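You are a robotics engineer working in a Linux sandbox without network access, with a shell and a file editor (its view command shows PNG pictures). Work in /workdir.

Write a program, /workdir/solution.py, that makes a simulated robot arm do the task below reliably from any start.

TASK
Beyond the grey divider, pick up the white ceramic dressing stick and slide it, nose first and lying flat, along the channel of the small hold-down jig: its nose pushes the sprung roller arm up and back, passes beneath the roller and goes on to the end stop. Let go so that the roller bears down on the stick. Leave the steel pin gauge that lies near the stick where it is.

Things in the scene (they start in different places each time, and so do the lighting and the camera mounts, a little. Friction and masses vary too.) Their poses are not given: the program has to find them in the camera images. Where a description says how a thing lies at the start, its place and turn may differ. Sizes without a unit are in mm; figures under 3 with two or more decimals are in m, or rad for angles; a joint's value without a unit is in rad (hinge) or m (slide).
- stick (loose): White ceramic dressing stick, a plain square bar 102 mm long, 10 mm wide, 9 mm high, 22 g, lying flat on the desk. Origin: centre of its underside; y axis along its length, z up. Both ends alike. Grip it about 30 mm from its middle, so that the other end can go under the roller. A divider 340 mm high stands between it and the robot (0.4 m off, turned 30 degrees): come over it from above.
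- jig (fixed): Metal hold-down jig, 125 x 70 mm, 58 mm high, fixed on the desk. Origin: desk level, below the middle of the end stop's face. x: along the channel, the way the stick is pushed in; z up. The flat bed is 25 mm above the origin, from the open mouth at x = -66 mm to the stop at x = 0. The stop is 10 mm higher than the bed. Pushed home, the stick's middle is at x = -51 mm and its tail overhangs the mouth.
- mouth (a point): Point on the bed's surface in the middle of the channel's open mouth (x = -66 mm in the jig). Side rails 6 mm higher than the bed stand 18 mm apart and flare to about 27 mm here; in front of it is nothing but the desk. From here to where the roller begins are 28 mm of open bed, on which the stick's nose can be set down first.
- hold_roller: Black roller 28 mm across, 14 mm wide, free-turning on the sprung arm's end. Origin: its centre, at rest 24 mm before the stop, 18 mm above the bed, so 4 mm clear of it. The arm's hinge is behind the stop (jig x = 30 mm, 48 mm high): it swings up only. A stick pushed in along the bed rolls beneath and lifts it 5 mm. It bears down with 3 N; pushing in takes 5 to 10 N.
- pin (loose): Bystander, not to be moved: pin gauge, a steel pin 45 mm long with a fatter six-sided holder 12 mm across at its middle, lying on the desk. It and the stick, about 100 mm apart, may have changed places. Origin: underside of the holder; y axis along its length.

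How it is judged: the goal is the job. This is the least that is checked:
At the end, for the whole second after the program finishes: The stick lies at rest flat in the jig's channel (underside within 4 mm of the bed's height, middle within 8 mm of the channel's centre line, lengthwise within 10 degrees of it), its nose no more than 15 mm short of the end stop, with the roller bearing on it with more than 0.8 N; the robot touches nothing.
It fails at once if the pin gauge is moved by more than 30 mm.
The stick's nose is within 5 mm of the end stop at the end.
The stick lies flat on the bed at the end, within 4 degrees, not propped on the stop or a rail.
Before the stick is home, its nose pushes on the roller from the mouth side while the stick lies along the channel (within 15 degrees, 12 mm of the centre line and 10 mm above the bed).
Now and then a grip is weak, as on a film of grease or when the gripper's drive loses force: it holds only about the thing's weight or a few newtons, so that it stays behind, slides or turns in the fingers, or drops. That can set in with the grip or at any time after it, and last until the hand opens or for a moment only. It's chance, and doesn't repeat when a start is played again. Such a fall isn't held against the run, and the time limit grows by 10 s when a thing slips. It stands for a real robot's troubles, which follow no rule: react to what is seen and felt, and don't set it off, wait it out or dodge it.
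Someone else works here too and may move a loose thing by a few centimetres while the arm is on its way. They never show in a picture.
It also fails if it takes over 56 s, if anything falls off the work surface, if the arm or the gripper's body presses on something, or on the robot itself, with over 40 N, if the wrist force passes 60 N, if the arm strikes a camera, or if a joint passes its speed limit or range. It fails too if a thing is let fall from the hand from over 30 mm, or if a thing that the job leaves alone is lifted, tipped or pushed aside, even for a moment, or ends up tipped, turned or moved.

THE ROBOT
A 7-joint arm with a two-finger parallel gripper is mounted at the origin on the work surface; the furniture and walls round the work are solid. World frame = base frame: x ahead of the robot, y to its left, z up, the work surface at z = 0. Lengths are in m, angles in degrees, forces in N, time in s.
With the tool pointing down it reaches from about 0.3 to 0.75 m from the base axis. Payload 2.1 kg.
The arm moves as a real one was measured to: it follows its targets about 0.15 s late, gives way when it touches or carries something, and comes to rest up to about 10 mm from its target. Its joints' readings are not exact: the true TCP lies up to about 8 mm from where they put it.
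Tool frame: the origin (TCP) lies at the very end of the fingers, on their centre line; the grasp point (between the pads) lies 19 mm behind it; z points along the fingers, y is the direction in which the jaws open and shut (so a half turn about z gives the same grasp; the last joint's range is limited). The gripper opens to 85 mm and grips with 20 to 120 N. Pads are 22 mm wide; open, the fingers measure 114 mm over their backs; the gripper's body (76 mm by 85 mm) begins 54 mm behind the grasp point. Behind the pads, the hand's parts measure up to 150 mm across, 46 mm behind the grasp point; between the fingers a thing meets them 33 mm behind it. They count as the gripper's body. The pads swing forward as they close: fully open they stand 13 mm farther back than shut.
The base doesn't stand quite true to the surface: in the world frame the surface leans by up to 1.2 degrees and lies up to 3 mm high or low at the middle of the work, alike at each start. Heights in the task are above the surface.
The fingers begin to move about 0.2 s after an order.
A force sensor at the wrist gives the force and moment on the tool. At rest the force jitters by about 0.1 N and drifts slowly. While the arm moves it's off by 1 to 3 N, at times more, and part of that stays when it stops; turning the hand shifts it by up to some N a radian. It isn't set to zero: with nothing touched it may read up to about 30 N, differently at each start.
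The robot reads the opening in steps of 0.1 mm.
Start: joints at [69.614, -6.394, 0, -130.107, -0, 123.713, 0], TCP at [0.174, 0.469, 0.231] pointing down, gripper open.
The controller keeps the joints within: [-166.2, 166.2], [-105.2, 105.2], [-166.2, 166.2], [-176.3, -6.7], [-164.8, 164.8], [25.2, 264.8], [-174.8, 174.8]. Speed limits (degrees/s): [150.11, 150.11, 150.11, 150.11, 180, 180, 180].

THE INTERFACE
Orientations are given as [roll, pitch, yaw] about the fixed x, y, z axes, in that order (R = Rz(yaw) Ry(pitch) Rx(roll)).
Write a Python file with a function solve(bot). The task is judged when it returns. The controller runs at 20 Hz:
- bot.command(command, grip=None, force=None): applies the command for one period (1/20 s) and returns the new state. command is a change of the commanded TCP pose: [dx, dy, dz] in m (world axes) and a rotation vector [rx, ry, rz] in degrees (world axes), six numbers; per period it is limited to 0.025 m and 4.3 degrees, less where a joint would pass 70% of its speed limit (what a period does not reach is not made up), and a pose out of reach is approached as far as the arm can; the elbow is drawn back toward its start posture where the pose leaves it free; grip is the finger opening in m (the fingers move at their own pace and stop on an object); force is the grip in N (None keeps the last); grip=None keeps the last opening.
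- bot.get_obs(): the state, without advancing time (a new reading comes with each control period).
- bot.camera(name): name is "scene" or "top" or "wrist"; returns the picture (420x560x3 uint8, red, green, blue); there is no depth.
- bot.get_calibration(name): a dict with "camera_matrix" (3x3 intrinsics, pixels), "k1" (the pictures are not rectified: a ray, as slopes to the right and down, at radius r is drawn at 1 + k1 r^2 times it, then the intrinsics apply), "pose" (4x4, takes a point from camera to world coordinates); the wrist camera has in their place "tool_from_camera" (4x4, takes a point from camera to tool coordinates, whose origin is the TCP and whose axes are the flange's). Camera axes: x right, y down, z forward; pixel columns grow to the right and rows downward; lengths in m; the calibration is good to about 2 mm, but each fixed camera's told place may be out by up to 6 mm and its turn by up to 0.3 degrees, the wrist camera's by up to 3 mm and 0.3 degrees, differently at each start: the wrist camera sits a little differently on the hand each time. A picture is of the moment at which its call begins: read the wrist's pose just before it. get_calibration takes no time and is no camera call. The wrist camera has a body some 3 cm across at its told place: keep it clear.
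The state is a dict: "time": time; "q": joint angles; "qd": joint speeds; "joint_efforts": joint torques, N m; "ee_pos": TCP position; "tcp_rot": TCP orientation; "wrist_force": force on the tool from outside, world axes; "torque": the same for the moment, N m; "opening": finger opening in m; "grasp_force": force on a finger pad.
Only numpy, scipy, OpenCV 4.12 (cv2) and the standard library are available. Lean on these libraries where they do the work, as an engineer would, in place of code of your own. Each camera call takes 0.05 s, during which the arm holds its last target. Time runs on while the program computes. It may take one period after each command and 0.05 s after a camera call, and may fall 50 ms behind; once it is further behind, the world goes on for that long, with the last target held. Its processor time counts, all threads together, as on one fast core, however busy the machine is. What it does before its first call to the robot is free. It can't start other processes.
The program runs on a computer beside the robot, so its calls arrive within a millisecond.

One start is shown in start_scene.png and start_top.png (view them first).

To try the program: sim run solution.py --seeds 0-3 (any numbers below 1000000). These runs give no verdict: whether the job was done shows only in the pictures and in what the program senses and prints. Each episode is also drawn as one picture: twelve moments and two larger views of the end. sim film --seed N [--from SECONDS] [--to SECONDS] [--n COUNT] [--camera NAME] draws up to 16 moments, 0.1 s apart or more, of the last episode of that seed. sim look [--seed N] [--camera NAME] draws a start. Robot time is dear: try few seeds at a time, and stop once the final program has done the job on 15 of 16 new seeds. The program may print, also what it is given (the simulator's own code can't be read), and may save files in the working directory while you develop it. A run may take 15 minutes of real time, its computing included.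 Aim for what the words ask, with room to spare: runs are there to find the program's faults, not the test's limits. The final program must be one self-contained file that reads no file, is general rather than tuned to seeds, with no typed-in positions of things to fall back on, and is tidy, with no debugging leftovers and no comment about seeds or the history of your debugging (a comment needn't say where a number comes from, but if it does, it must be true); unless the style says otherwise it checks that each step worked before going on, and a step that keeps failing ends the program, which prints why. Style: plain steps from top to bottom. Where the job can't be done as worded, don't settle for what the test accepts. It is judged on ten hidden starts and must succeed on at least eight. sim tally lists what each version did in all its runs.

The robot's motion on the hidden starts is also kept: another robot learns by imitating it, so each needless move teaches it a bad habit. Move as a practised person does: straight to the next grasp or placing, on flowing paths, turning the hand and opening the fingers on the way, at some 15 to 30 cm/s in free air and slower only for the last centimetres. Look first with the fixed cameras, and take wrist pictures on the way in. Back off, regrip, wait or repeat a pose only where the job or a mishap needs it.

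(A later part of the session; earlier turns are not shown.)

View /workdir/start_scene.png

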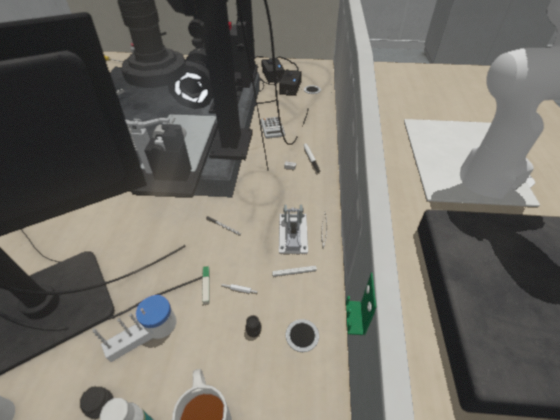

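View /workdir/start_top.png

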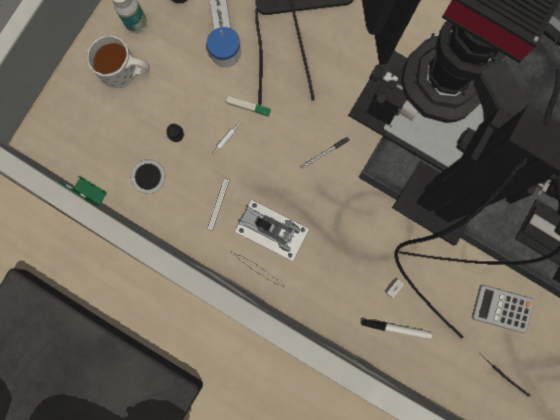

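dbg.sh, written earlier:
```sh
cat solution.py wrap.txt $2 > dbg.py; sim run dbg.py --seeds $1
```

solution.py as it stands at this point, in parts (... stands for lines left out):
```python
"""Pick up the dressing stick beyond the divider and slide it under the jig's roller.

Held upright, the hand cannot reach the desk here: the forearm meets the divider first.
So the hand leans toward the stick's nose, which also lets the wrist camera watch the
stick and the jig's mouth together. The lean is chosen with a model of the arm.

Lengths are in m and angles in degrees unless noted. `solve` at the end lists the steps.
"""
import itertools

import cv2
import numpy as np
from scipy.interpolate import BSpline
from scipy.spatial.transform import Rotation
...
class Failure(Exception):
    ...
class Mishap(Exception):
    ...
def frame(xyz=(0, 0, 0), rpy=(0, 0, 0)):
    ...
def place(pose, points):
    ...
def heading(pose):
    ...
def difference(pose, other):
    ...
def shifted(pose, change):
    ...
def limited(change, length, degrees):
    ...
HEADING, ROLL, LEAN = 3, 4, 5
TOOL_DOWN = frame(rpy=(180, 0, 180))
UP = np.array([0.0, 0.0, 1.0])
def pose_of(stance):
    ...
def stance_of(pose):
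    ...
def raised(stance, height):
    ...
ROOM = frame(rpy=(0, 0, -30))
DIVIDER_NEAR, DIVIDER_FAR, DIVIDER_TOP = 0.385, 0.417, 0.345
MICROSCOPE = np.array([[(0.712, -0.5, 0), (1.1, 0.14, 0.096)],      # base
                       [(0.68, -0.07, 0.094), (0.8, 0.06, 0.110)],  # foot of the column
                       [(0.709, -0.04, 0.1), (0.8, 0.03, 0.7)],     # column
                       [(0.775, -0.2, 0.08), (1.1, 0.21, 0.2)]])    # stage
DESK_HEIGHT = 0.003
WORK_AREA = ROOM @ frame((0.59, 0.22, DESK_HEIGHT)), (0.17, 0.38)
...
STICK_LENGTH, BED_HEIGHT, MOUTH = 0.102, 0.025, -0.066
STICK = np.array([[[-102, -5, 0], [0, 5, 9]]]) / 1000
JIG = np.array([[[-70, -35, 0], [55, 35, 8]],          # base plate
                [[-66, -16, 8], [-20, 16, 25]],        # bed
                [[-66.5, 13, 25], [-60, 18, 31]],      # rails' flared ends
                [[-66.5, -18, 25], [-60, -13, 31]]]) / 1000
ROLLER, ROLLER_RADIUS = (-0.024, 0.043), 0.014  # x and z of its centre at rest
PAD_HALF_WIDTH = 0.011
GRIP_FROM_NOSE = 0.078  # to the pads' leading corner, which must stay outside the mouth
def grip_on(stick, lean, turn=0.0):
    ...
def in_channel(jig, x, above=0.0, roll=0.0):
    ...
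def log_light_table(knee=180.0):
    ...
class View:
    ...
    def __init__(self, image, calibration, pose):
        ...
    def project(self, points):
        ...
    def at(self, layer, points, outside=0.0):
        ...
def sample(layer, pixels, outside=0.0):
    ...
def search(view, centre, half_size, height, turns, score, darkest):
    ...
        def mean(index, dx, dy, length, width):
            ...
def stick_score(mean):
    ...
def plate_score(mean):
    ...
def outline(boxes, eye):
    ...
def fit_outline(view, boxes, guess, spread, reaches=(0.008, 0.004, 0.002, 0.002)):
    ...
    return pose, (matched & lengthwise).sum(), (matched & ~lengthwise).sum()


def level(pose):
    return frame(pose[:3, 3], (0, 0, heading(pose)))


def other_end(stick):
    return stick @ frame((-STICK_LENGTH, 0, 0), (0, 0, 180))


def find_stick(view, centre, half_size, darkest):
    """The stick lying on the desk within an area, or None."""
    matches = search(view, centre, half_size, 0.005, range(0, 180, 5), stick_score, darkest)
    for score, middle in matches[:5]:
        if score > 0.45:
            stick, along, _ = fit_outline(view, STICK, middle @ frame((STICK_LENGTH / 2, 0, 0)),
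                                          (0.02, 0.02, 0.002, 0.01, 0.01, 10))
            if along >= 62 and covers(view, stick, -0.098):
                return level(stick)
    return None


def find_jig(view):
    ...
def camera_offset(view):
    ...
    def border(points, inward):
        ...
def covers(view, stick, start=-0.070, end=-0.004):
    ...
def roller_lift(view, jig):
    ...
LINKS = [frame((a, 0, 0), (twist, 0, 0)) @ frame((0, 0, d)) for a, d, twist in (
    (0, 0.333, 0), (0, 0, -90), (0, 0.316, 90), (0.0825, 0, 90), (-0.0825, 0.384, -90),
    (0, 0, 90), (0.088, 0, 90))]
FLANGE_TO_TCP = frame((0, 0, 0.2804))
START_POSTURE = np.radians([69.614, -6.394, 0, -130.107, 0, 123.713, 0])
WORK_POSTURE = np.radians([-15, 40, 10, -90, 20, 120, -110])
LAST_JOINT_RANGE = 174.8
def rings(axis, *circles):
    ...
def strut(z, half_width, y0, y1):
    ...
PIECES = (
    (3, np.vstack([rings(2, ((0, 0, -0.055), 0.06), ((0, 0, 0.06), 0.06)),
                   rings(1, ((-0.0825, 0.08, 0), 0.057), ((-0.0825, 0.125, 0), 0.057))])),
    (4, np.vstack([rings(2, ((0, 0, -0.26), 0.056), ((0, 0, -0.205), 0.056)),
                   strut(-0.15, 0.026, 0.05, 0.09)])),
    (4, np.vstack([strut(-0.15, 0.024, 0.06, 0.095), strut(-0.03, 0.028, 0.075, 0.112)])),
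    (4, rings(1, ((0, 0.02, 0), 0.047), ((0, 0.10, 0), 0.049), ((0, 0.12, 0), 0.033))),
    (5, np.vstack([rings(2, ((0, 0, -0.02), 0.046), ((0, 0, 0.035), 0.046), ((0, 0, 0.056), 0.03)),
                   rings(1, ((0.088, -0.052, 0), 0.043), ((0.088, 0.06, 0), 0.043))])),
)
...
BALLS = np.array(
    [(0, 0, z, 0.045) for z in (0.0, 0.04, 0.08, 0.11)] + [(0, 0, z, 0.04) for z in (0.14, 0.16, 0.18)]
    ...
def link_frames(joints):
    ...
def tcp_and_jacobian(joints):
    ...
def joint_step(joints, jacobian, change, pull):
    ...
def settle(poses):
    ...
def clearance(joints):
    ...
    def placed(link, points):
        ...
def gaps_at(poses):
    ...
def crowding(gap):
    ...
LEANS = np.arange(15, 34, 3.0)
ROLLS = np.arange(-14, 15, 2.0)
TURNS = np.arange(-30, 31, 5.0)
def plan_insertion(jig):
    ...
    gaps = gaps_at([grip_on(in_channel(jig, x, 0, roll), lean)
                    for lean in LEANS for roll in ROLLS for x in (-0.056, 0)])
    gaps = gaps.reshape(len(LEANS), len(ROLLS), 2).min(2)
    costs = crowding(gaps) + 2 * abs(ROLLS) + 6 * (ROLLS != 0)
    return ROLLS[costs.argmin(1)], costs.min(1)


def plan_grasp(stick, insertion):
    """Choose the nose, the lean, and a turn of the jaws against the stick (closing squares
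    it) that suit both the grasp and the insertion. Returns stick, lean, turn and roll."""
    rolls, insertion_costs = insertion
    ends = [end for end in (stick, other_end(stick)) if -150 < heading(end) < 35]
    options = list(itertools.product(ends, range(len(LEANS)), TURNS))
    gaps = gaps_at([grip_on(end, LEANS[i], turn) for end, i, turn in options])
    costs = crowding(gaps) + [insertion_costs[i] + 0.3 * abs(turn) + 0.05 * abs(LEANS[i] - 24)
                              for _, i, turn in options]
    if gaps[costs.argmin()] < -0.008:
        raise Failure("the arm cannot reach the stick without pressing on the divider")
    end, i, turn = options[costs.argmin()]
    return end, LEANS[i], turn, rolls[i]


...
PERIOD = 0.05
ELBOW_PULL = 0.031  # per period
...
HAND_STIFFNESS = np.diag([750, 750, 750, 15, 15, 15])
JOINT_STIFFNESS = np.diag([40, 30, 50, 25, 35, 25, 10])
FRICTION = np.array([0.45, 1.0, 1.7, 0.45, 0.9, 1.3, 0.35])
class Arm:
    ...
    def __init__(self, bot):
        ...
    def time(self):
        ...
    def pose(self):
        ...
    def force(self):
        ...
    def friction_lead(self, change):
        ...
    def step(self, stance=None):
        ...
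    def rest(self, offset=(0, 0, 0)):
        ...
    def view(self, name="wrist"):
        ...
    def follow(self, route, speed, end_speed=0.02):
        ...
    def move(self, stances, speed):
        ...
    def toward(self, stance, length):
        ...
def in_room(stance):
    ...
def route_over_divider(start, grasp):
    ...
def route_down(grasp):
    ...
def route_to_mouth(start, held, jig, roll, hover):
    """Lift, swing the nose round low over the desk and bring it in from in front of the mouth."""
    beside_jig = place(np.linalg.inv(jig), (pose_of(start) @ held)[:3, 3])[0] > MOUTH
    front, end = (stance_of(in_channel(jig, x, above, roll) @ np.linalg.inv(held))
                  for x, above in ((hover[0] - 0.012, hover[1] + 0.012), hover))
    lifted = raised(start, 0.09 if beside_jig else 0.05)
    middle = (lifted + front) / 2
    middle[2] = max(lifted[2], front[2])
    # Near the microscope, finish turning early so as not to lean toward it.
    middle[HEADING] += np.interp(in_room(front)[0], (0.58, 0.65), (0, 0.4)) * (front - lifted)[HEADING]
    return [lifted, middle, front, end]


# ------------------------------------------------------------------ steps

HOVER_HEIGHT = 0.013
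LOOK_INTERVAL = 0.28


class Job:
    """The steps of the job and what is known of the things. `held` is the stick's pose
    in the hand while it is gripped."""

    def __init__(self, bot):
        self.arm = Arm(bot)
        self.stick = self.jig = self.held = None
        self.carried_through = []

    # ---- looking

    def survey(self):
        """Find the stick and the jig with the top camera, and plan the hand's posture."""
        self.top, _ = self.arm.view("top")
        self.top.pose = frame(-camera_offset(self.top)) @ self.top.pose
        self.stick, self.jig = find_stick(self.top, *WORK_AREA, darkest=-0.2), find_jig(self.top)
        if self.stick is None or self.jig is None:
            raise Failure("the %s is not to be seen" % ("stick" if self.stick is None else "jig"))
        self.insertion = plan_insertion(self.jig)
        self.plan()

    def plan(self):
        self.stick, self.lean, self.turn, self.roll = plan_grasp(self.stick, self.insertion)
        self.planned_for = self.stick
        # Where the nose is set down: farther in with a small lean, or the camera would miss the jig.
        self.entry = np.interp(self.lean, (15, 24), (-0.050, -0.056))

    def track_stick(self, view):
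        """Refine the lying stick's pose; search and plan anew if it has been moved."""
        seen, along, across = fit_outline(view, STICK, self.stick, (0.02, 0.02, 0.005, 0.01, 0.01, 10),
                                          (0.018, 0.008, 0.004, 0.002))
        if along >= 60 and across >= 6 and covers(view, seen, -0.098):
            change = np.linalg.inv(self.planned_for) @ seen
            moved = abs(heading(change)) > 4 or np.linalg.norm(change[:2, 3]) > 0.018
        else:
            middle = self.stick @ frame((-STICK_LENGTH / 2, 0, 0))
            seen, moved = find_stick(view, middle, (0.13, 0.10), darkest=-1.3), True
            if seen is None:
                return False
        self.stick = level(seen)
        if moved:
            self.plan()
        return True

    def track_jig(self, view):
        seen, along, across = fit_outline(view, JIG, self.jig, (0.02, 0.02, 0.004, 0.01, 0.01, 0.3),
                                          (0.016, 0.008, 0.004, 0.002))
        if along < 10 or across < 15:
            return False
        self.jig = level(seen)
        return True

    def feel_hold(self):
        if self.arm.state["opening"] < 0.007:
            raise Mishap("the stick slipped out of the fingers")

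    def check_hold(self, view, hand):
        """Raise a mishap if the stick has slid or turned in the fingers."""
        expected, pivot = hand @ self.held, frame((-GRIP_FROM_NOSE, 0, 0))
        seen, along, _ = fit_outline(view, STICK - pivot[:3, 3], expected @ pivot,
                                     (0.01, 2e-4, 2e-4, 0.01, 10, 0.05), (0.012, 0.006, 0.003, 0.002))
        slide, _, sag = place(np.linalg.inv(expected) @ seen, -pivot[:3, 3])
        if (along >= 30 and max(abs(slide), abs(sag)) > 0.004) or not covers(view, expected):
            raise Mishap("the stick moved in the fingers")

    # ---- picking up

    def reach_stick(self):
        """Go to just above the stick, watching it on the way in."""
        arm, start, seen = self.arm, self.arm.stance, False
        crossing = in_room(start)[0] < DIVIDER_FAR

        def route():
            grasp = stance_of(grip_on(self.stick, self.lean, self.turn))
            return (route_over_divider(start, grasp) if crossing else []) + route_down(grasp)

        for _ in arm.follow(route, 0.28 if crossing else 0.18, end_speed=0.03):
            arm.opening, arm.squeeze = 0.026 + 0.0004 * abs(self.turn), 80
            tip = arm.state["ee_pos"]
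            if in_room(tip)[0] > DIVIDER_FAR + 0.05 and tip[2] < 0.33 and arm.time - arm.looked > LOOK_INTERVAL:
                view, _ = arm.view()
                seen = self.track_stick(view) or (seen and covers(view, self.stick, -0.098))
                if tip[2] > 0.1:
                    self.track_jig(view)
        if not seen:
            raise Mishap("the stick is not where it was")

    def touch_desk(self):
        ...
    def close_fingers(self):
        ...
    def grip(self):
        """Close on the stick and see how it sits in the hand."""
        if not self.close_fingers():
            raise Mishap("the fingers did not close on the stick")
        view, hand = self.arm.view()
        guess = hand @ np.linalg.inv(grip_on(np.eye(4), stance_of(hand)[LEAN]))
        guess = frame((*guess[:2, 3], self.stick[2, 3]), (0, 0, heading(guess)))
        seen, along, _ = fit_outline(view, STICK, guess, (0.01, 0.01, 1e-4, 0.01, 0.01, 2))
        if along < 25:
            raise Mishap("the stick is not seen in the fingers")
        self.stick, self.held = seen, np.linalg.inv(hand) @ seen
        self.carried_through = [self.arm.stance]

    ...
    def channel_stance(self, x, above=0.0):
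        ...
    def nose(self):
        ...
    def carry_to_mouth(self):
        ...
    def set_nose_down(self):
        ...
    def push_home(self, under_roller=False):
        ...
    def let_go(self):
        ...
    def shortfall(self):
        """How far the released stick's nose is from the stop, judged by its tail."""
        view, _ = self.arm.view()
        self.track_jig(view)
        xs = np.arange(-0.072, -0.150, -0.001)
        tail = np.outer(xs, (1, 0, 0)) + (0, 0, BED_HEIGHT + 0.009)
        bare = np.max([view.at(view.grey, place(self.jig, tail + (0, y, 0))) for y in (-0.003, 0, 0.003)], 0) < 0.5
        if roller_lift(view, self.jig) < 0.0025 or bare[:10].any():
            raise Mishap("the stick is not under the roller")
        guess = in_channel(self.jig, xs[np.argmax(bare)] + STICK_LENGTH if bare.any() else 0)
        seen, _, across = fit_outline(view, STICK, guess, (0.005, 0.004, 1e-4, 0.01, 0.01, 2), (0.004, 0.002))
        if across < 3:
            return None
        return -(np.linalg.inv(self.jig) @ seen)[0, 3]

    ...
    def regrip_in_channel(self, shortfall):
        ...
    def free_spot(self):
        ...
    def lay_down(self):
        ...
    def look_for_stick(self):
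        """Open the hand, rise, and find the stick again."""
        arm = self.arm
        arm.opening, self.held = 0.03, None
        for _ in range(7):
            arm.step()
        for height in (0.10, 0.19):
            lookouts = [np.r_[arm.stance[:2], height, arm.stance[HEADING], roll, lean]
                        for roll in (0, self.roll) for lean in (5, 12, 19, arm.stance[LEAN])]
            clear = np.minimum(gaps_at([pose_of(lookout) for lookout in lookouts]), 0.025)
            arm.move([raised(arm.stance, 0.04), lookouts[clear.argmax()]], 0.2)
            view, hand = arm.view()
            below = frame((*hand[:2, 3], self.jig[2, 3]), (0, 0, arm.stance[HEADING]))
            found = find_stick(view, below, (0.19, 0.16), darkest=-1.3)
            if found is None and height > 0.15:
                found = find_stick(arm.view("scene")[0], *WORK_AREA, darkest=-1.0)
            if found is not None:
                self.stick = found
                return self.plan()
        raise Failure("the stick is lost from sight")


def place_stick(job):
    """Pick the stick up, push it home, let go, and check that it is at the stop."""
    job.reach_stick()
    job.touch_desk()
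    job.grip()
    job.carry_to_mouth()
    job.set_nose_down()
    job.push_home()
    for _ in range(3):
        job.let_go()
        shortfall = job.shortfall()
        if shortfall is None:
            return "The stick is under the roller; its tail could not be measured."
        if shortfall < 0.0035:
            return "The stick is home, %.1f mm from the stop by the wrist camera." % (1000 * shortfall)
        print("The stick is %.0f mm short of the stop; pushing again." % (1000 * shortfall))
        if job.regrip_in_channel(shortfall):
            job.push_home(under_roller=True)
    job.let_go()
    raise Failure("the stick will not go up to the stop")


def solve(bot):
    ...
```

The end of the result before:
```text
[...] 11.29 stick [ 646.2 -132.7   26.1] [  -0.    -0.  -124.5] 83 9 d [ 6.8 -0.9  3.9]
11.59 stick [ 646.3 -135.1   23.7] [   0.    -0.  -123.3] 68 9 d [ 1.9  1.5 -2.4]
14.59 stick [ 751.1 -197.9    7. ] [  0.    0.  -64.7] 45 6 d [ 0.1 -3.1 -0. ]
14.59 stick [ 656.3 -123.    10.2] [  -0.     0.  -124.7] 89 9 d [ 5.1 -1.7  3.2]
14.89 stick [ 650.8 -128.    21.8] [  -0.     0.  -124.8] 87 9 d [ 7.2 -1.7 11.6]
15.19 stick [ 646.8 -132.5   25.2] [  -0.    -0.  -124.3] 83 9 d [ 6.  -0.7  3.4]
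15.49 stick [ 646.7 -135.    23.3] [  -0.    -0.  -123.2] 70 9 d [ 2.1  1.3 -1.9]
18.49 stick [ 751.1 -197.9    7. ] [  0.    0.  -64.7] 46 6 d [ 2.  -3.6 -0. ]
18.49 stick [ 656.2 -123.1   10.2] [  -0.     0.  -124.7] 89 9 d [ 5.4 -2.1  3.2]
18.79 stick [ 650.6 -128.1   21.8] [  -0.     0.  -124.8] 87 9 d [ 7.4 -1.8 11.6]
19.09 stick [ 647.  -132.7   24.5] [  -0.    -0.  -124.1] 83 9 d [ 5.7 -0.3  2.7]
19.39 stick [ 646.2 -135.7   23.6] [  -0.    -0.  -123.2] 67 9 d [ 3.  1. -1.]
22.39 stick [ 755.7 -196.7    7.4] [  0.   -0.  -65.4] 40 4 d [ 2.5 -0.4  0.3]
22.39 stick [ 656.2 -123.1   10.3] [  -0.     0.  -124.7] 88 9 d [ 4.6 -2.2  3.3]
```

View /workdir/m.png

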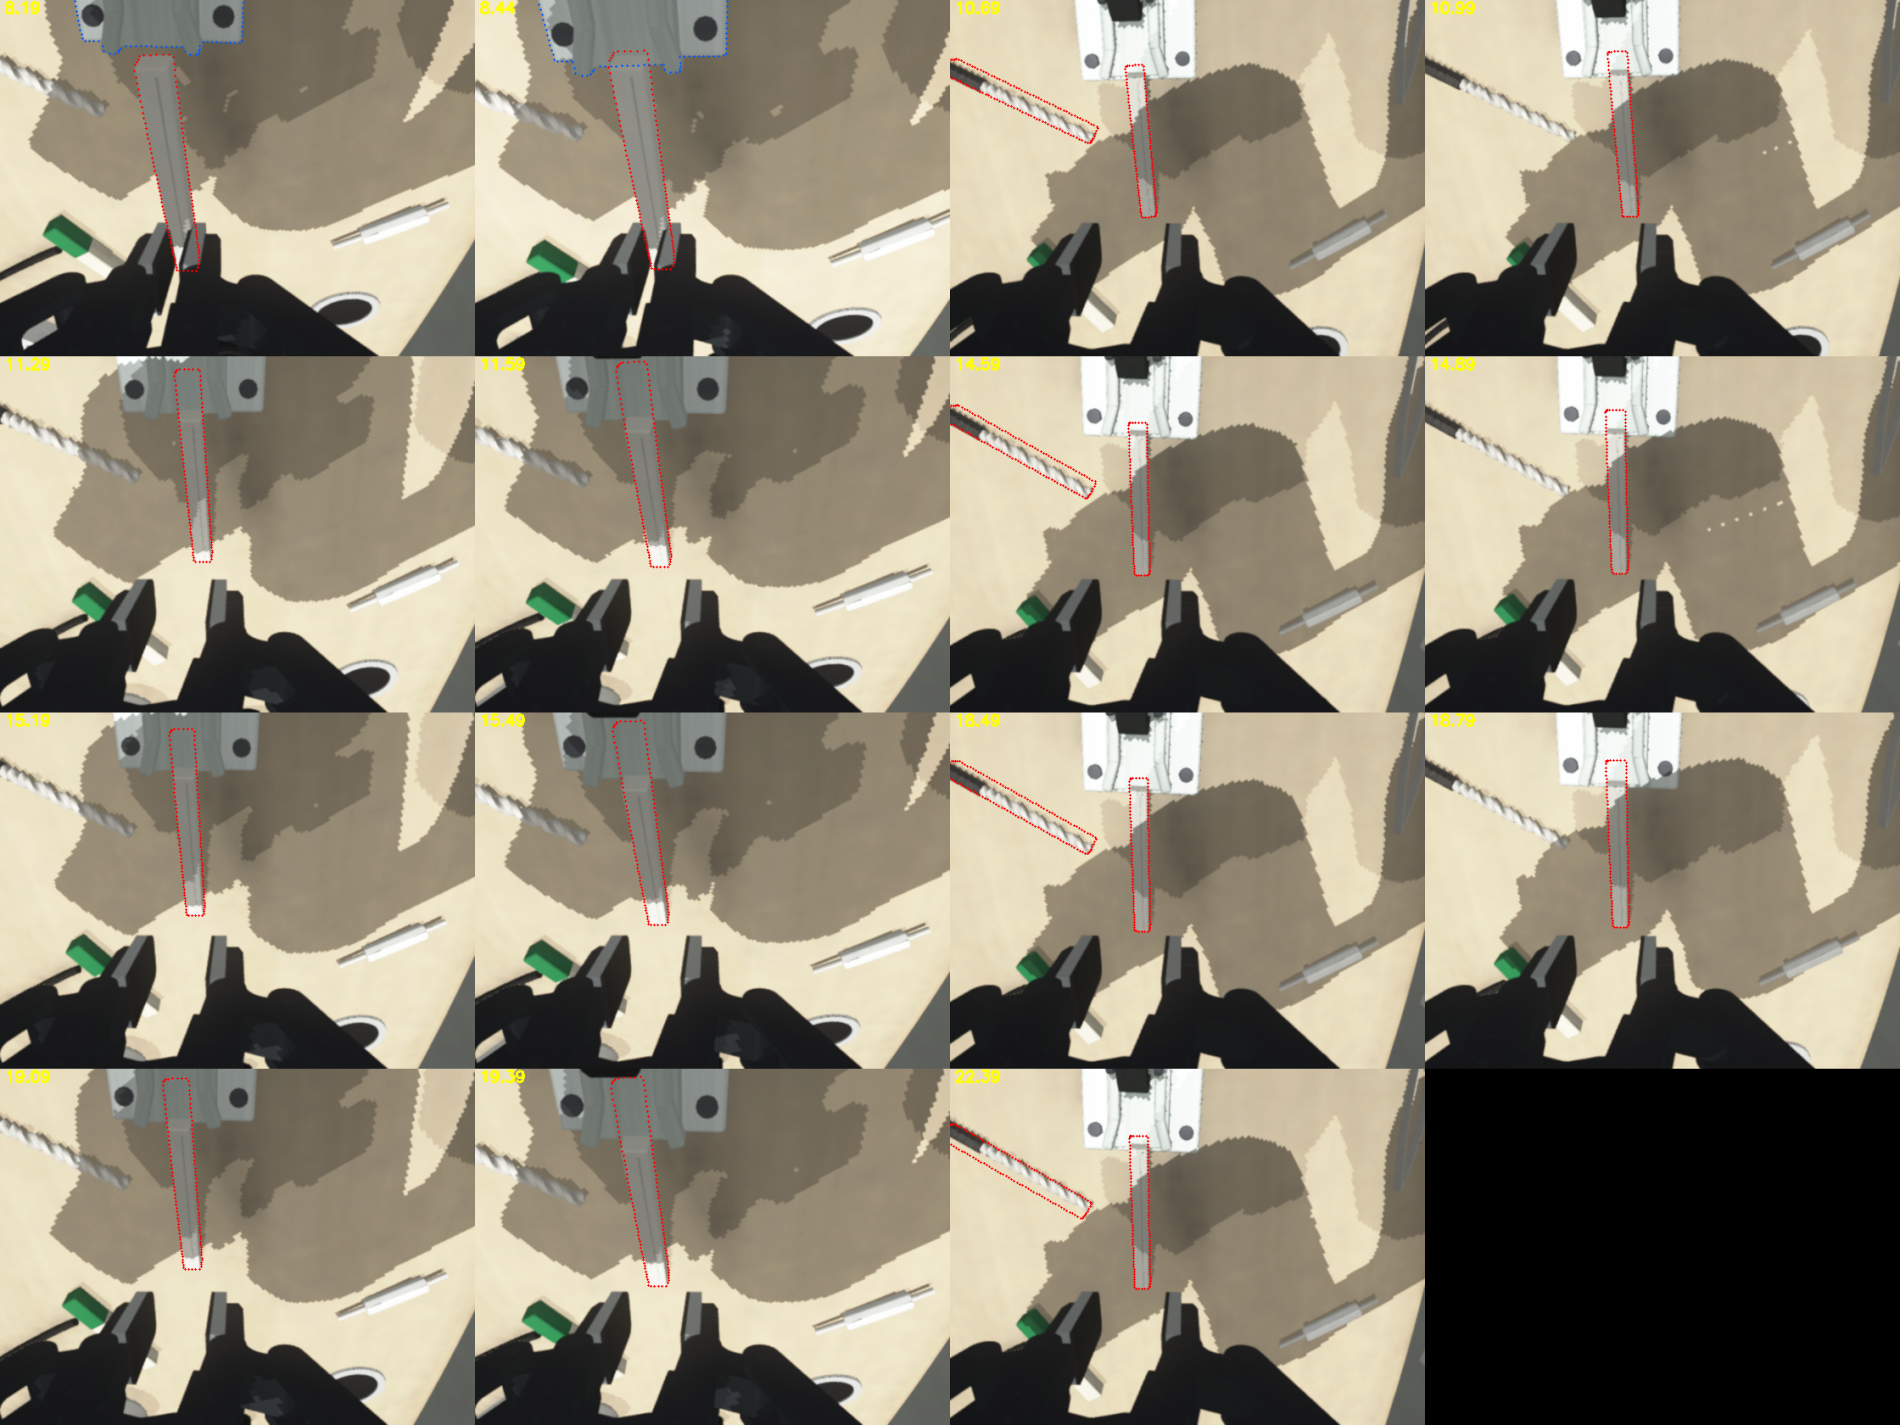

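```bash
cd /workdir; python3 - <<'E'
s=open('solution.py').read()
def rep(a,b):
    global s
    assert s.count(a)==1,(s.count(a),a); s=s.replace(a,b)
def between(a,b,new):
    global s
    i=s.index(a); j=s.index(b,i) if b else len(s); s=s[:i]+new+s[j:]
rep('''def other_end(stick):''','''def fit_stick(view, guess, pivot, spread, reach):
    """Fit the stick's outline, turning it about the point `pivot` behind its nose."""
    seen, along, across = fit_outline(view, STICK + (pivot, 0, 0), guess @ frame((-pivot, 0, 0)),
                                      spread, (reach, reach / 2, 0.003, 0.002))
    return seen @ frame((pivot, 0, 0)), along, across


def other_end(stick):''')
between("    def track_stick","    def track_jig",'''    def track_stick(self, view):
        """Refine the lying stick's pose; search and plan anew if it has been moved.
        Once it has fallen, its nose may lie propped on something."""
        spread = (0.02, 0.02, 0.005, 0.01, 12 if self.fallen else 0.01, 10)
        seen, along, across = fit_stick(view, self.stick, STICK_LENGTH, spread, 0.018)
        propped = seen[2, 0] > np.sin(np.radians(5))
        if not propped and (self.fallen or across < 12):  # height shows only with both ends in view
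            height = seen[2, 3] if across >= 12 else self.desk
            guess = frame((*seen[:2, 3], height), (0, 0, heading(seen)))
            spread = (0.02, 0.02, 0.005 if across >= 12 else 1e-4, 0.01, 0.01, 10)
            seen, along, across = fit_stick(view, guess, STICK_LENGTH, spread, 0.006)
        if along < 60 or across < 6 or not covers(view, seen, -0.098):
            middle = self.stick @ frame((-STICK_LENGTH / 2, 0, 0))
            seen = find_stick(view, frame((*middle[:2, 3], self.desk), (0, 0, heading(middle))),
                              (0.13, 0.10), darkest=-1.3)
            if seen is None:
                return False
            seen, propped = max(seen, other_end(seen), key=lambda end: end[:3, 0] @ middle[:3, 0]), False
        self.stick = seen if propped else level(seen)
        self.desk = self.desk if propped else seen[2, 3]
        change = difference(self.stick, self.planned_for)
        if np.linalg.norm(change[:2]) > 0.018 or np.linalg.norm(change[3:]) > np.radians(4):
            self.plan()
        return True

''')
rep('''        self.carried_through = []
''','''        self.desk, self.fallen = DESK_HEIGHT, False
        self.carried_through = []
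''')
between("    def check_hold","    # ---- picking up",'''    def check_hold(self, view, hand):
        """Allow for a small shift of the stick in the fingers; a large one is a mishap."""
        expected = hand @ self.held
        seen, along, across = fit_stick(view, expected, GRIP_FROM_NOSE, (0.01, 2e-4, 2e-4, 0.01, 10, 0.05), 0.012)
        if along >= 30 and across >= 5 and np.linalg.norm((seen - expected)[:3, 3]) > 0.002:
            self.held = np.linalg.inv(hand) @ seen
        slide, _, sag = (np.linalg.inv(self.first_held) @ self.held)[:3, 3]
        if max(abs(slide), abs(sag)) > 0.006 or not covers(view, hand @ self.held):
            raise Mishap("the stick moved in the fingers")

''')
between("        guess = hand @ np.linalg.inv(grip_on","        if along < 25",'''        squared = frame((-GRIP_FROM_NOSE, 0, 0), (0, 0, self.turn)) @ frame((GRIP_FROM_NOSE, 0, 0))
        seen, along, _ = fit_stick(view, self.stick @ squared, GRIP_FROM_NOSE,
                                   (0.004, 0.01, 1e-4, 0.01, 0.01, 3), 0.012)
''')
rep("        self.stick, self.held = seen, np.linalg.inv(hand) @ seen\n","        self.stick = seen\n        self.held = self.first_held = np.linalg.inv(hand) @ seen\n")
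rep("[:3, 3])[0] > MOUTH\n","[:3, 3])[0] > -0.05\n")
rep("arm.opening, self.held = 0.03, None","arm.opening, self.held, self.fallen = 0.03, None, True")
rep("below = frame((*hand[:2, 3], self.jig[2, 3])","below = frame((*hand[:2, 3], self.desk)")
rep("(0.02, 0.02, 0.002, 0.01, 0.01, 10))\n            if along >= 62","(0.02, 0.02, 0.001, 0.01, 0.01, 10))\n            if along >= 62")
open('solution.py','w').write(s)
E
cat > h3.txt <<'E'
def _hook(b):
    p0=Job.push_home;n0=Job.nose;st={'n':0}
    def push(s,*a,**k):
        st['n']+=1
        if st['n']==1:
            s0=s.arm.step
            def step(*a):
                s0(*a)
                if s.nose()[0]>-.014: raise StopIteration
            s.arm.step=step
            try:p0(s,*a,**k)
            except StopIteration: s.arm.rest()
            del s.arm.step
        else: p0(s,*a,**k)
    Job.push_home=push
E
bash dbg.sh 13 h2.txt; python3 show.py $(ls -t d/run_* | head -1) 8;  bash dbg.sh 14 h3.txt
```

View /workdir/m.png

```text
seed 13: ran (19.9 s, 0.35 s of it while the program computed)
  peaks (forces smoothed over 0.04 s; joint_speed as a share of its limit): {'wrist_N': 8.76, 'joint_speed': 0.34}; upsets: ['stick was moved 32 mm at 3.5 s']
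  printed:
    d/run_18907011.pkl
    At 9.3 s the stick slipped out of the fingers.
    lift 4.5
    lift 4.8
    The stick is home, 1.2 mm from the stop by the wrist camera.
    survey 0.0 plan 0.3 reach_stick 0.3 plan 3.6 touch_desk 5.0 grip 5.8 carry_to_mouth 6.2 set_nose_down 8.6 push_home 9.2 look_for_stick 9.3 plan 10.9 reach_stick 10.9 plan 11.2 touch_desk 11.9 grip 13.0 carry_to_mouth 13.4 set_nose_down 14.6 push_home 15.2 let_go 17.4 end 18.6
    lean 24.0 turn 0.0 roll 0.0 minclear 22 at 13.0
    jig [0.6214 0.1599 0.0062] -126
seed 13 drawn, picture: /workdir/pics/film_43_13.png
1 run
8.00 stick [677.3 -51.1  67.5] [  -0.     0.2 -114.8] 72 9 d [ 0.1 -0.1 -0. ]
8.00 jig   [ 617.2 -172.4    7.3] [   0.    -0.  -126.2] 18 33 d [ -3.2  -7.7 -10.7]
8.30 stick [688.4 -55.7  62.3] [  -0.5    0.1 -123.3] 72 9 d [ 0.1 -0.1 -0. ]
8.30 jig   [ 617.5 -171.4    6.9] [  -0.    -0.  -126.1] 20 29 d [-1.  -0.3 -0.4]
8.55 stick [692.2 -61.9  45.6] [  -0.1   -0.5 -126.3] 71 1 d [ 2.6 -0.1 -0. ]
8.55 jig   [ 618.  -171.1    7.1] [   0.   -0. -126.] 25 21 d [-0.5  0.2  0.2]
10.80 stick [ 750.7 -197.7    7.7] [  0.    0.  -64.8] 45 6 d [-0.1 -0.  -0. ]
10.80 stick [ 662.  -126.1    8.1] [  -0.     0.  -120.4] 71 9 d [3.6 2.4 0.5]
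11.10 stick [710.7 -41.8  12.4] [  -0.   -14.7 -123.5] 97 9 d [ 4.7 -0.8  4.2]
11.40 stick [710.5 -41.1  10.8] [  -0.   -15.7 -123.5] 100 10 d [-0.9 -0.5 -1.4]
11.70 stick [711.3 -40.4  10.3] [  -0.   -14.8 -123.4] 99 9 d [-1.1  0.2 -0.2]
13.40 stick [698.9 -56.9  15.7] [   0.   -14.8 -123.7] 67 2 d [-2.7 -1.2 -0. ]
13.70 stick [702.5 -57.8  21.8] [   0.5  -14.5 -123.6] 68 4 d [ 0.1  0.  -0. ]
13.70 jig   [ 618.9 -170.5    7.6] [  -0.     0.  -126.2] 21 26 d [-0.9  0.4  0.6]
14.00 stick [703.6 -60.   64.1] [   0.2  -11.3 -124.1] 69 11 d [ 0.1  0.  -0.1]
14.00 jig   [ 618.  -171.2    7.3] [  -0.    -0.  -126.2] 19 34 d [ 1.1 -0.3 -0.3]
14.30 stick [695.3 -57.   53.9] [  -0.1   -2.2 -125.5] 69 11 d [ 0.1  0.1 -0.1]
14.30 jig   [ 618.1 -171.3    7.2] [  -0.    -0.  -126.1] 19 31 d [-0.   0.2 -0.2]
14.50 stick [692.6 -61.   49.5] [  -0.   -0. -126.] 67 2 d [ 0.3  0.1 -0.1]
14.50 jig   [ 618.2 -171.3    7. ] [   0.   -0. -126.] 24 21 d [-0.1  0.  -0.2]
18.55 jig   [ 618.1 -172.3    6.2] [  -0.    -0.  -126.1] 70 31 d [ 0.8  0.6 -0.7]
18.55 stick [ 618.6 -171.1   31.2] [  -0.    -0.  -125.8] 40 9 d [ 0.8 -0.3  0. ]
seed 14: ran (16.45 s, 0.25 s of it while the program computed)
  peaks (forces smoothed over 0.04 s; joint_speed as a share of its limit): {'wrist_N': 8.63, 'joint_speed': 0.36}
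  printed:
    d/run_18976218.pkl
    lift 5.5
    lift 5.5
    The stick is 11 mm short of the stop; pushing again.
    lift 5.5
    The stick is home, 1.3 mm from the stop by the wrist camera.
    survey 0.0 plan 0.3 reach_stick 0.3 touch_desk 5.0 grip 5.8 carry_to_mouth 6.2 set_nose_down 8.2 push_home 8.8 let_go 10.2 regrip_in_channel 11.3 push_home 13.2 let_go 13.9 end 15.2
    lean 33.0 turn 0.0 roll -6.0 minclear 13 at 8.6
    jig [0.5381 0.0071 0.0015] -112
seed 14 drawn, picture: /workdir/pics/film_44_14.png
1 run
```

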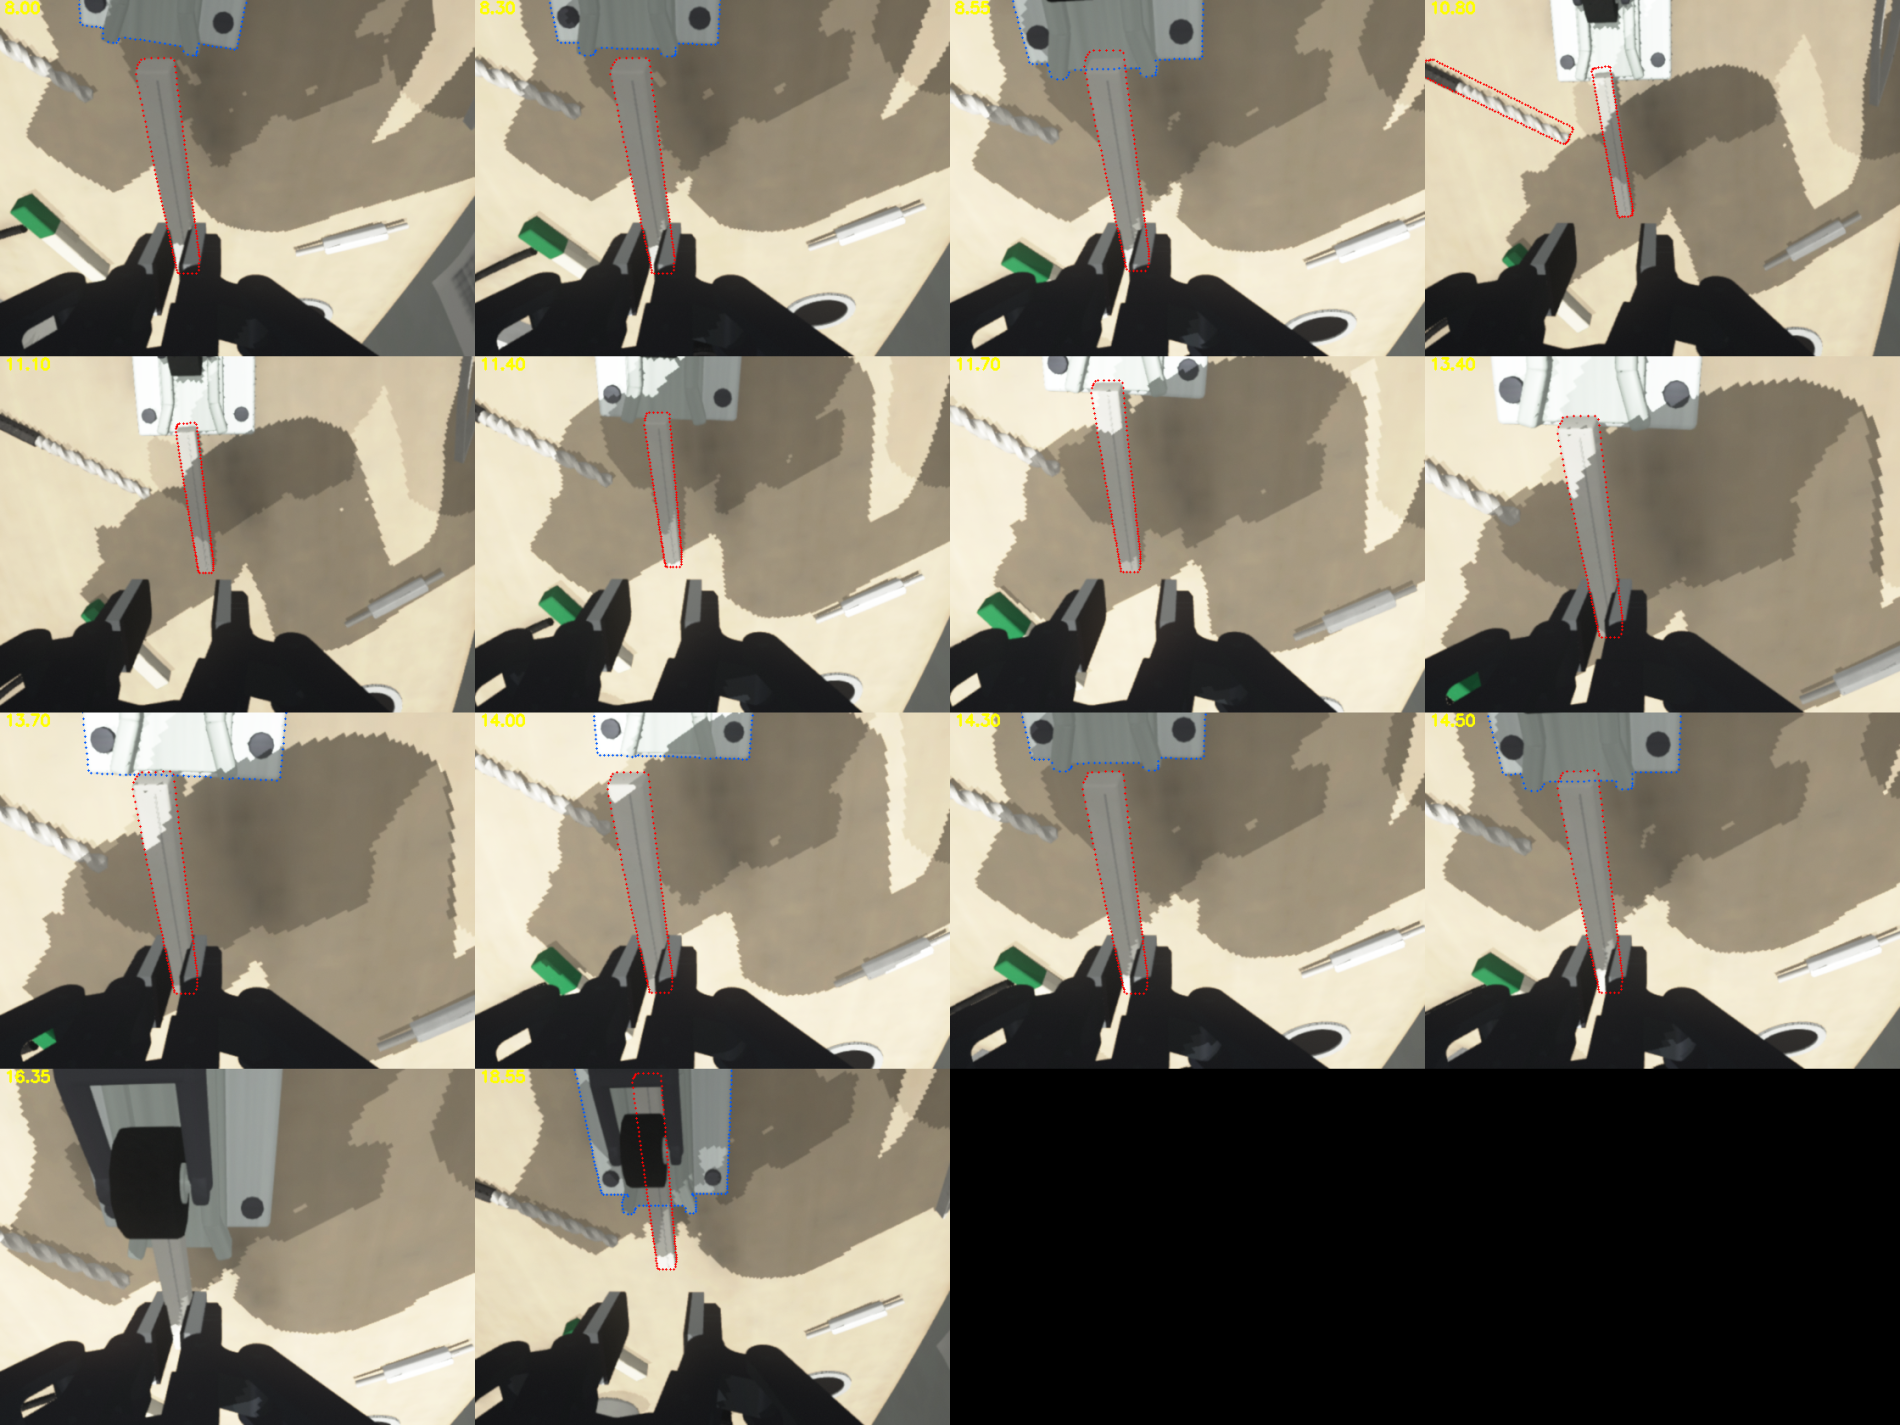

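```bash
cd /workdir; python3 show.py d/run_18907011.pkl 0 8 | grep jig; python3 - <<'E'
s=open('solution.py').read()
def rep(a,b):
    global s
    assert s.count(a)==1,(s.count(a),a); s=s.replace(a,b)
def between(a,b,new):
    global s
    i=s.index(a); j=s.index(b,i) if b else len(s); s=s[:i]+new+s[j:]
between("    def track_jig","    def feel_hold",'''    def track_jig(self, view):
        """Refine the jig's pose from whatever part of it a wrist picture shows."""
        guess = frame((*self.jig[:2, 3], self.desk), (0, 0, heading(self.jig)))
        seen, along, across = fit_outline(view, JIG, guess, (0.02, 0.02, 0.003, 0.01, 0.01, 0.3),
                                          (0.016, 0.008, 0.004, 0.002))
        if along < 10 or across < 15 or abs(seen[2, 3] - self.desk) > 0.011:
            return False
        self.jig = level(seen)
        return True

''')
between("def plan_grasp","    gaps = gaps_at([grip_on(end",'''def opening_for(turn):
    return 0.026 + 0.0004 * abs(turn)


def squared(stick, turn):
    """Where the stick comes to lie when jaws turned against it close."""
    return stick @ frame((-GRIP_FROM_NOSE, 0, 0), (0, 0, turn)) @ frame((GRIP_FROM_NOSE, 0, 0))


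def cluttered(view, stick, turn):
    """Whether the fingers or the swinging nose would meet another thing."""
    width = opening_for(turn) / 2 + 0.010
    fingers = list(itertools.product(np.arange(-0.102, -0.074, 0.004), np.linspace(-width, width, 15), [0.005]))
    body = list(itertools.product(np.arange(-0.06, 0.004, 0.004), (-0.008, 0, 0.008), [0.005]))
    points = np.vstack([place(squared(stick, turn), fingers + body), place(squared(stick, turn / 2), body)])
    beside = abs(place(np.linalg.inv(stick), points)[:, 1]) > 0.012
    return np.sum(beside & (view.at(view.grey, points) > 0.6)) > 2


def plan_grasp(view, stick, insertion):
    """Choose the nose, the lean, and a turn of the jaws against the stick (closing squares
    it) that suit both the grasp and the insertion. Returns stick, lean, turn and roll."""
    rolls, insertion_costs = insertion
    jaws = [(end, turn, 0.3 * abs(turn) + 25 * cluttered(view, end, turn))
            for end in (stick, other_end(stick)) if -165 < heading(end) < 45 for turn in TURNS]
    options = [(end, i, turn, cost) for end, turn, cost in jaws for i in range(len(LEANS))]
''')
between("    gaps = gaps_at([grip_on(end","    if gaps[costs",'''    gaps = gaps_at([grip_on(end, LEANS[i], turn) for end, i, turn, _ in options])
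    costs = crowding(gaps) + [cost + insertion_costs[i] + 0.05 * abs(LEANS[i] - 24) for _, i, _, cost in options]
''')
rep("end, i, turn = options[costs.argmin()]","end, i, turn, _ = options[costs.argmin()]")
rep("        self.plan()\n\n    def plan(self):","        self.plan(self.top)\n\n    def plan(self, view):")
rep("plan_grasp(self.stick, self.insertion)","plan_grasp(view, self.stick, self.insertion)")
rep("            self.plan()\n        return True","            self.plan(view)\n        return True")
rep("""                found = find_stick(arm.view("scene")[0], *WORK_AREA, darkest=-1.0)""","""                view, _ = arm.view("scene")
                found = find_stick(view, *WORK_AREA, darkest=-1.0)""")
rep("return self.plan()","return self.plan(view)")
rep("0.026 + 0.0004 * abs(self.turn), 80","opening_for(self.turn), 80")
rep("""        squared = frame((-GRIP_FROM_NOSE, 0, 0), (0, 0, self.turn)) @ frame((GRIP_FROM_NOSE, 0, 0))
""","")
rep("self.stick @ squared, GRIP","squared(self.stick, self.turn), GRIP")
rep("        if across < 3:\n","        if across < 6:\n")
rep("""    for _ in range(3):
        job.let_go()""","""    for pushes_left in (2, 1, 0):
        job.let_go()""")
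rep("""        print("The stick is %.0f mm short of the stop; pushing again." % (1000 * shortfall))
        if job.regrip_in_channel(shortfall):
            job.push_home(under_roller=True)
    job.let_go()
""","""        print("The stick is %.0f mm short of the stop." % (1000 * shortfall))
        if pushes_left and job.regrip_in_channel(shortfall):
            job.push_home(under_roller=True)
""")
between("class Job:","    # ---- looking",'''class Job:
    """The steps of the job and what is known of the things."""

    def __init__(self, bot):
        self.arm = Arm(bot)
        self.top = None                          # the top camera's picture of the start
        self.stick = self.jig = None             # poses in the world
        self.desk = DESK_HEIGHT                  # as the wrist camera measures it
        self.held = self.first_held = None       # the stick's pose in the hand: now, and when gripped
        self.insertion = self.planned_for = None
        self.lean = self.turn = self.roll = self.entry = None
        self.unloaded = None                     # wrist force before touching the jig
        self.carried_through = []
        self.fallen = False

''')
rep('''stick and the jig's mouth together. The lean is chosen with a model of the arm.
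''','''stick and the jig's mouth together. The lean is chosen with a model of the arm. Where the
jig stands too near the divider or the microscope for that, the hand also rolls as little
as it must; the stick then slides on one long edge and settles flat when let go.
''')
open('solution.py','w').write(s)
E
OMP_NUM_THREADS=1 python3 off.py | cut -c1-90; bash dbg.sh 15-22 | grep -v "drawn\|printed\|lift"
```

```text
3.29 jig   [ 618.7 -181.6    6.4] [   0.    -0.  -126.2] 62 40 d [10.2  8.3  3.4]
3.59 jig   [ 618.9 -180.6    7.5] [   0.    -0.  -126.4] 62 36 d [-0.9 -0.4  1.1]
3.90 jig   [ 621.5 -179.6   18. ] [  -0.    -0.  -126.3] 60 23 d [-2.4  1.5 10.5]
4.20 jig   [ 623.  -179.2   18.1] [   0.     0.  -126.2] 57 13 d [-1.2  1.   0.1]
8.00 jig   [ 617.2 -172.4    7.3] [   0.    -0.  -126.2] 18 33 d [ -3.2  -7.7 -10.7]
 0 0.48s lean 33 turn -15 roll   0 | 5.8s min  20 @0.99 end  20 v  59 q4  -75 q7 -143 top 
 1 0.44s lean 27 turn  -5 roll  -4 | 5.8s min  22 @0.99 end  22 v  53 q4  -75 q7 -133 top 
 2 0.48s lean 24 turn   0 roll -10 | 5.8s min  24 @0.99 end  24 v  54 q4  -84 q7 -134 top 
 3 0.50s lean 21 turn   0 roll  -6 | 5.8s min  25 @0.93 end  25 v  53 q4  -79 q7 -132 top 
 4 0.48s lean 24 turn   0 roll   0 | 6.1s min  30 @0.96 end  30 v  54 q4  -71 q7 -140 top 
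 5 0.54s lean 27 turn  -5 roll -12 | 5.8s min   9 @0.99 end   9 v  62 q4  -64 q7 -150 top 
 6 0.45s lean 30 turn   0 roll  14 | 6.0s min  21 @0.91 end  22 v  73 q4 -103 q7 -172 top 
 7 0.54s lean 33 turn -15 roll   8 | 6.0s min  22 @0.93 end  22 v  69 q4  -80 q7 -169 top 
 8 0.45s lean 27 turn   0 roll   0 | 5.8s min  24 @0.92 end  24 v  61 q4  -82 q7 -151 top 
 9 0.48s lean 30 turn -15 roll   0 | 6.0s min  20 @0.99 end  20 v  71 q4  -96 q7 -169 top 
10 0.44s lean 33 turn   0 roll   0 | 6.0s min  20 @0.92 end  20 v  66 q4  -86 q7 -162 top 
11 0.43s lean 27 turn -10 roll   6 | 5.8s min  14 @0.93 end  14 v  63 q4  -71 q7 -156 top 
12 0.42s lean 24 turn   0 roll   0 | 5.8s min  29 @0.93 end  29 v  62 q4  -83 q7 -154 top 
13 0.50s lean 24 turn   0 roll   0 | 5.9s min  33 @0.94 end  33 v  63 q4  -82 q7 -158 top 
14 0.43s lean 33 turn   0 roll  -6 | 6.0s min  46 @0.43 end  52 v  69 q4  -96 q7 -162 top 
15 0.47s lean 30 turn   0 roll  -2 | 5.9s min  21 @0.97 end  21 v  60 q4  -71 q7 -150 top 
16 0.47s lean 24 turn  -5 roll   0 | 6.0s min  26 @0.93 end  26 v  67 q4  -83 q7 -169 top 
17 0.48s lean 15 turn   0 roll   0 | 6.1s min  42 @0.99 end  42 v  60 q4  -87 q7 -157 top 
18 0.47s lean 33 turn   0 roll   0 | 6.0s min  38 @0.92 end  38 v  71 q4 -103 q7 -167 top 
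19 0.47s lean 15 turn -25 roll -12 | 6.1s min  33 @0.99 end  33 v  65 q4  -94 q7 -170 top 
20 0.40s lean 24 turn   0 roll   0 | 6.0s min  40 @0.99 end  40 v  51 q4  -82 q7 -132 top 
21 0.42s lean 33 turn -25 roll   0 | 5.9s min  15 @0.92 end  15 v  64 q4  -81 q7 -157 top 
22 0.48s lean 30 turn -10 roll   0 | 6.0s min  23 @0.91 end  23 v  72 q4 -104 q7 -170 top 
23 0.45s lean 27 turn -10 roll  -8 | 5.8s min  13 @0.94 end  13 v  58 q4  -69 q7 -136 top 
seed 15: ran (13.45 s, 0.2 s of it while the program computed)
  peaks (forces smoothed over 0.04 s; joint_speed as a share of its limit): {'wrist_N': 8.36, 'joint_speed': 0.34}
    d/run_19139055.pkl
    The stick is home, 1.0 mm from the stop by the wrist camera.
    survey 0.0 plan 0.2 reach_stick 0.2 touch_desk 5.0 grip 5.8 carry_to_mouth 6.2 set_nose_down 8.5 push_home 9.1 let_go 10.9 end 12.2
    lean 15.0 turn 0.0 roll 0.0 minclear 12 at 11.0
    jig [0.6569 0.1025 0.006 ] -131
seed 16: ran (14.23 s, 0.23 s of it while the program computed)
  peaks (forces smoothed over 0.04 s; joint_speed as a share of its limit): {'wrist_N': 8.56, 'joint_speed': 0.37}; upsets: ['stick was moved 20 mm at 3.6 s']
    d/run_19138758.pkl
    The stick is home, 1.4 mm from the stop by the wrist camera.
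    survey 0.0 plan 0.3 reach_stick 0.3 plan 3.7 touch_desk 5.0 grip 5.8 carry_to_mouth 6.3 set_nose_down 8.7 push_home 9.7 let_go 11.7 end 12.9
    lean 24.0 turn -5.0 roll 0.0 minclear 31 at 5.8
    jig [0.6017 0.1682 0.0063] -124
seed 17: ran (13.88 s, 0.23 s of it while the program computed)
  peaks (forces smoothed over 0.04 s; joint_speed as a share of its limit): {'wrist_N': 8.94, 'joint_speed': 0.33}
    d/run_19138733.pkl
    The stick is home, 2.0 mm from the stop by the wrist camera.
    survey 0.0 plan 0.3 reach_stick 0.3 touch_desk 4.9 grip 5.8 carry_to_mouth 6.2 set_nose_down 8.5 push_home 9.3 let_go 11.4 end 12.6
    lean 30.0 turn 0.0 roll -2.0 minclear 8 at 12.5
    jig [0.5582 0.0323 0.002 ] -124
seed 18: ran (14.06 s, 0.31 s of it while the program computed)
  peaks (forces smoothed over 0.04 s; joint_speed as a share of its limit): {'wrist_N': 8.42, 'joint_speed': 0.38}; upsets: ['stick was moved 35 mm at 3.8 s']
    d/run_19138937.pkl
    The stick is home, 2.3 mm from the stop by the wrist camera.
    survey 0.0 plan 0.3 reach_stick 0.3 plan 4.0 touch_desk 5.1 grip 6.0 carry_to_mouth 6.5 set_nose_down 8.8 push_home 9.5 let_go 11.6 end 12.8
    lean 33.0 turn 0.0 roll 0.0 minclear 13 at 12.7
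    jig [0.5722 0.0087 0.0035] -130
seed 19: ran (13.94 s, 0.24 s of it while the program computed)
  peaks (forces smoothed over 0.04 s; joint_speed as a share of its limit): {'wrist_N': 10.01, 'joint_speed': 0.35}
    d/run_19174678.pkl
    The stick is home, 1.0 mm from the stop by the wrist camera.
    survey 0.0 plan 0.3 reach_stick 0.3 touch_desk 4.9 grip 5.7 carry_to_mouth 6.2 set_nose_down 8.9 push_home 9.5 let_go 11.4 end 12.6
    lean 33.0 turn -25.0 roll 0.0 minclear 18 at 5.7
    jig [0.6011 0.0622 0.0029] -131
seed 20: ran (13.82 s, 0.23 s of it while the program computed)
  peaks (forces smoothed over 0.04 s; joint_speed as a share of its limit): {'wrist_N': 9.72, 'joint_speed': 0.36}; upsets: ['stick was moved 26 mm at 3.7 s']
    d/run_19178938.pkl
    The stick is under the roller; its tail could not be measured.
    survey 0.0 plan 0.3 reach_stick 0.3 plan 4.8 touch_desk 5.1 grip 6.0 carry_to_mouth 6.5 set_nose_down 8.8 push_home 9.4 let_go 11.3 end 12.5
    lean 15.0 turn -25.0 roll -12.0 minclear 12 at 9.3
    jig [0.5108 0.0548 0.0025] -120
seed 21: ran (13.16 s, 0.21 s of it while the program computed)
  peaks (forces smoothed over 0.04 s; joint_speed as a share of its limit): {'wrist_N': 9.18, 'joint_speed': 0.28}
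    d/run_19184364.pkl
    The stick is home, 0.8 mm from the stop by the wrist camera.
    survey 0.0 plan 0.3 reach_stick 0.3 touch_desk 4.9 grip 5.7 carry_to_mouth 6.1 set_nose_down 8.0 push_home 8.6 let_go 10.7 end 11.9
    lean 24.0 turn 0.0 roll 0.0 minclear 31 at 10.7
    jig [0.6193 0.1222 0.0042] -130
seed 22: ran (13.59 s, 0.24 s of it while the program computed)
  peaks (forces smoothed over 0.04 s; joint_speed as a share of its limit): {'wrist_N': 9.09, 'joint_speed': 0.38}
    d/run_19190371.pkl
    The stick is home, 1.0 mm from the stop by the wrist camera.
    survey 0.0 plan 0.3 reach_stick 0.3 touch_desk 5.0 grip 5.8 carry_to_mouth 6.3 set_nose_down 8.6 push_home 9.1 let_go 11.1 end 12.3
    lean 30.0 turn -10.0 roll 0.0 minclear 25 at 5.7
    jig [0.6201 0.1161 0.0036] -117
8 run
```

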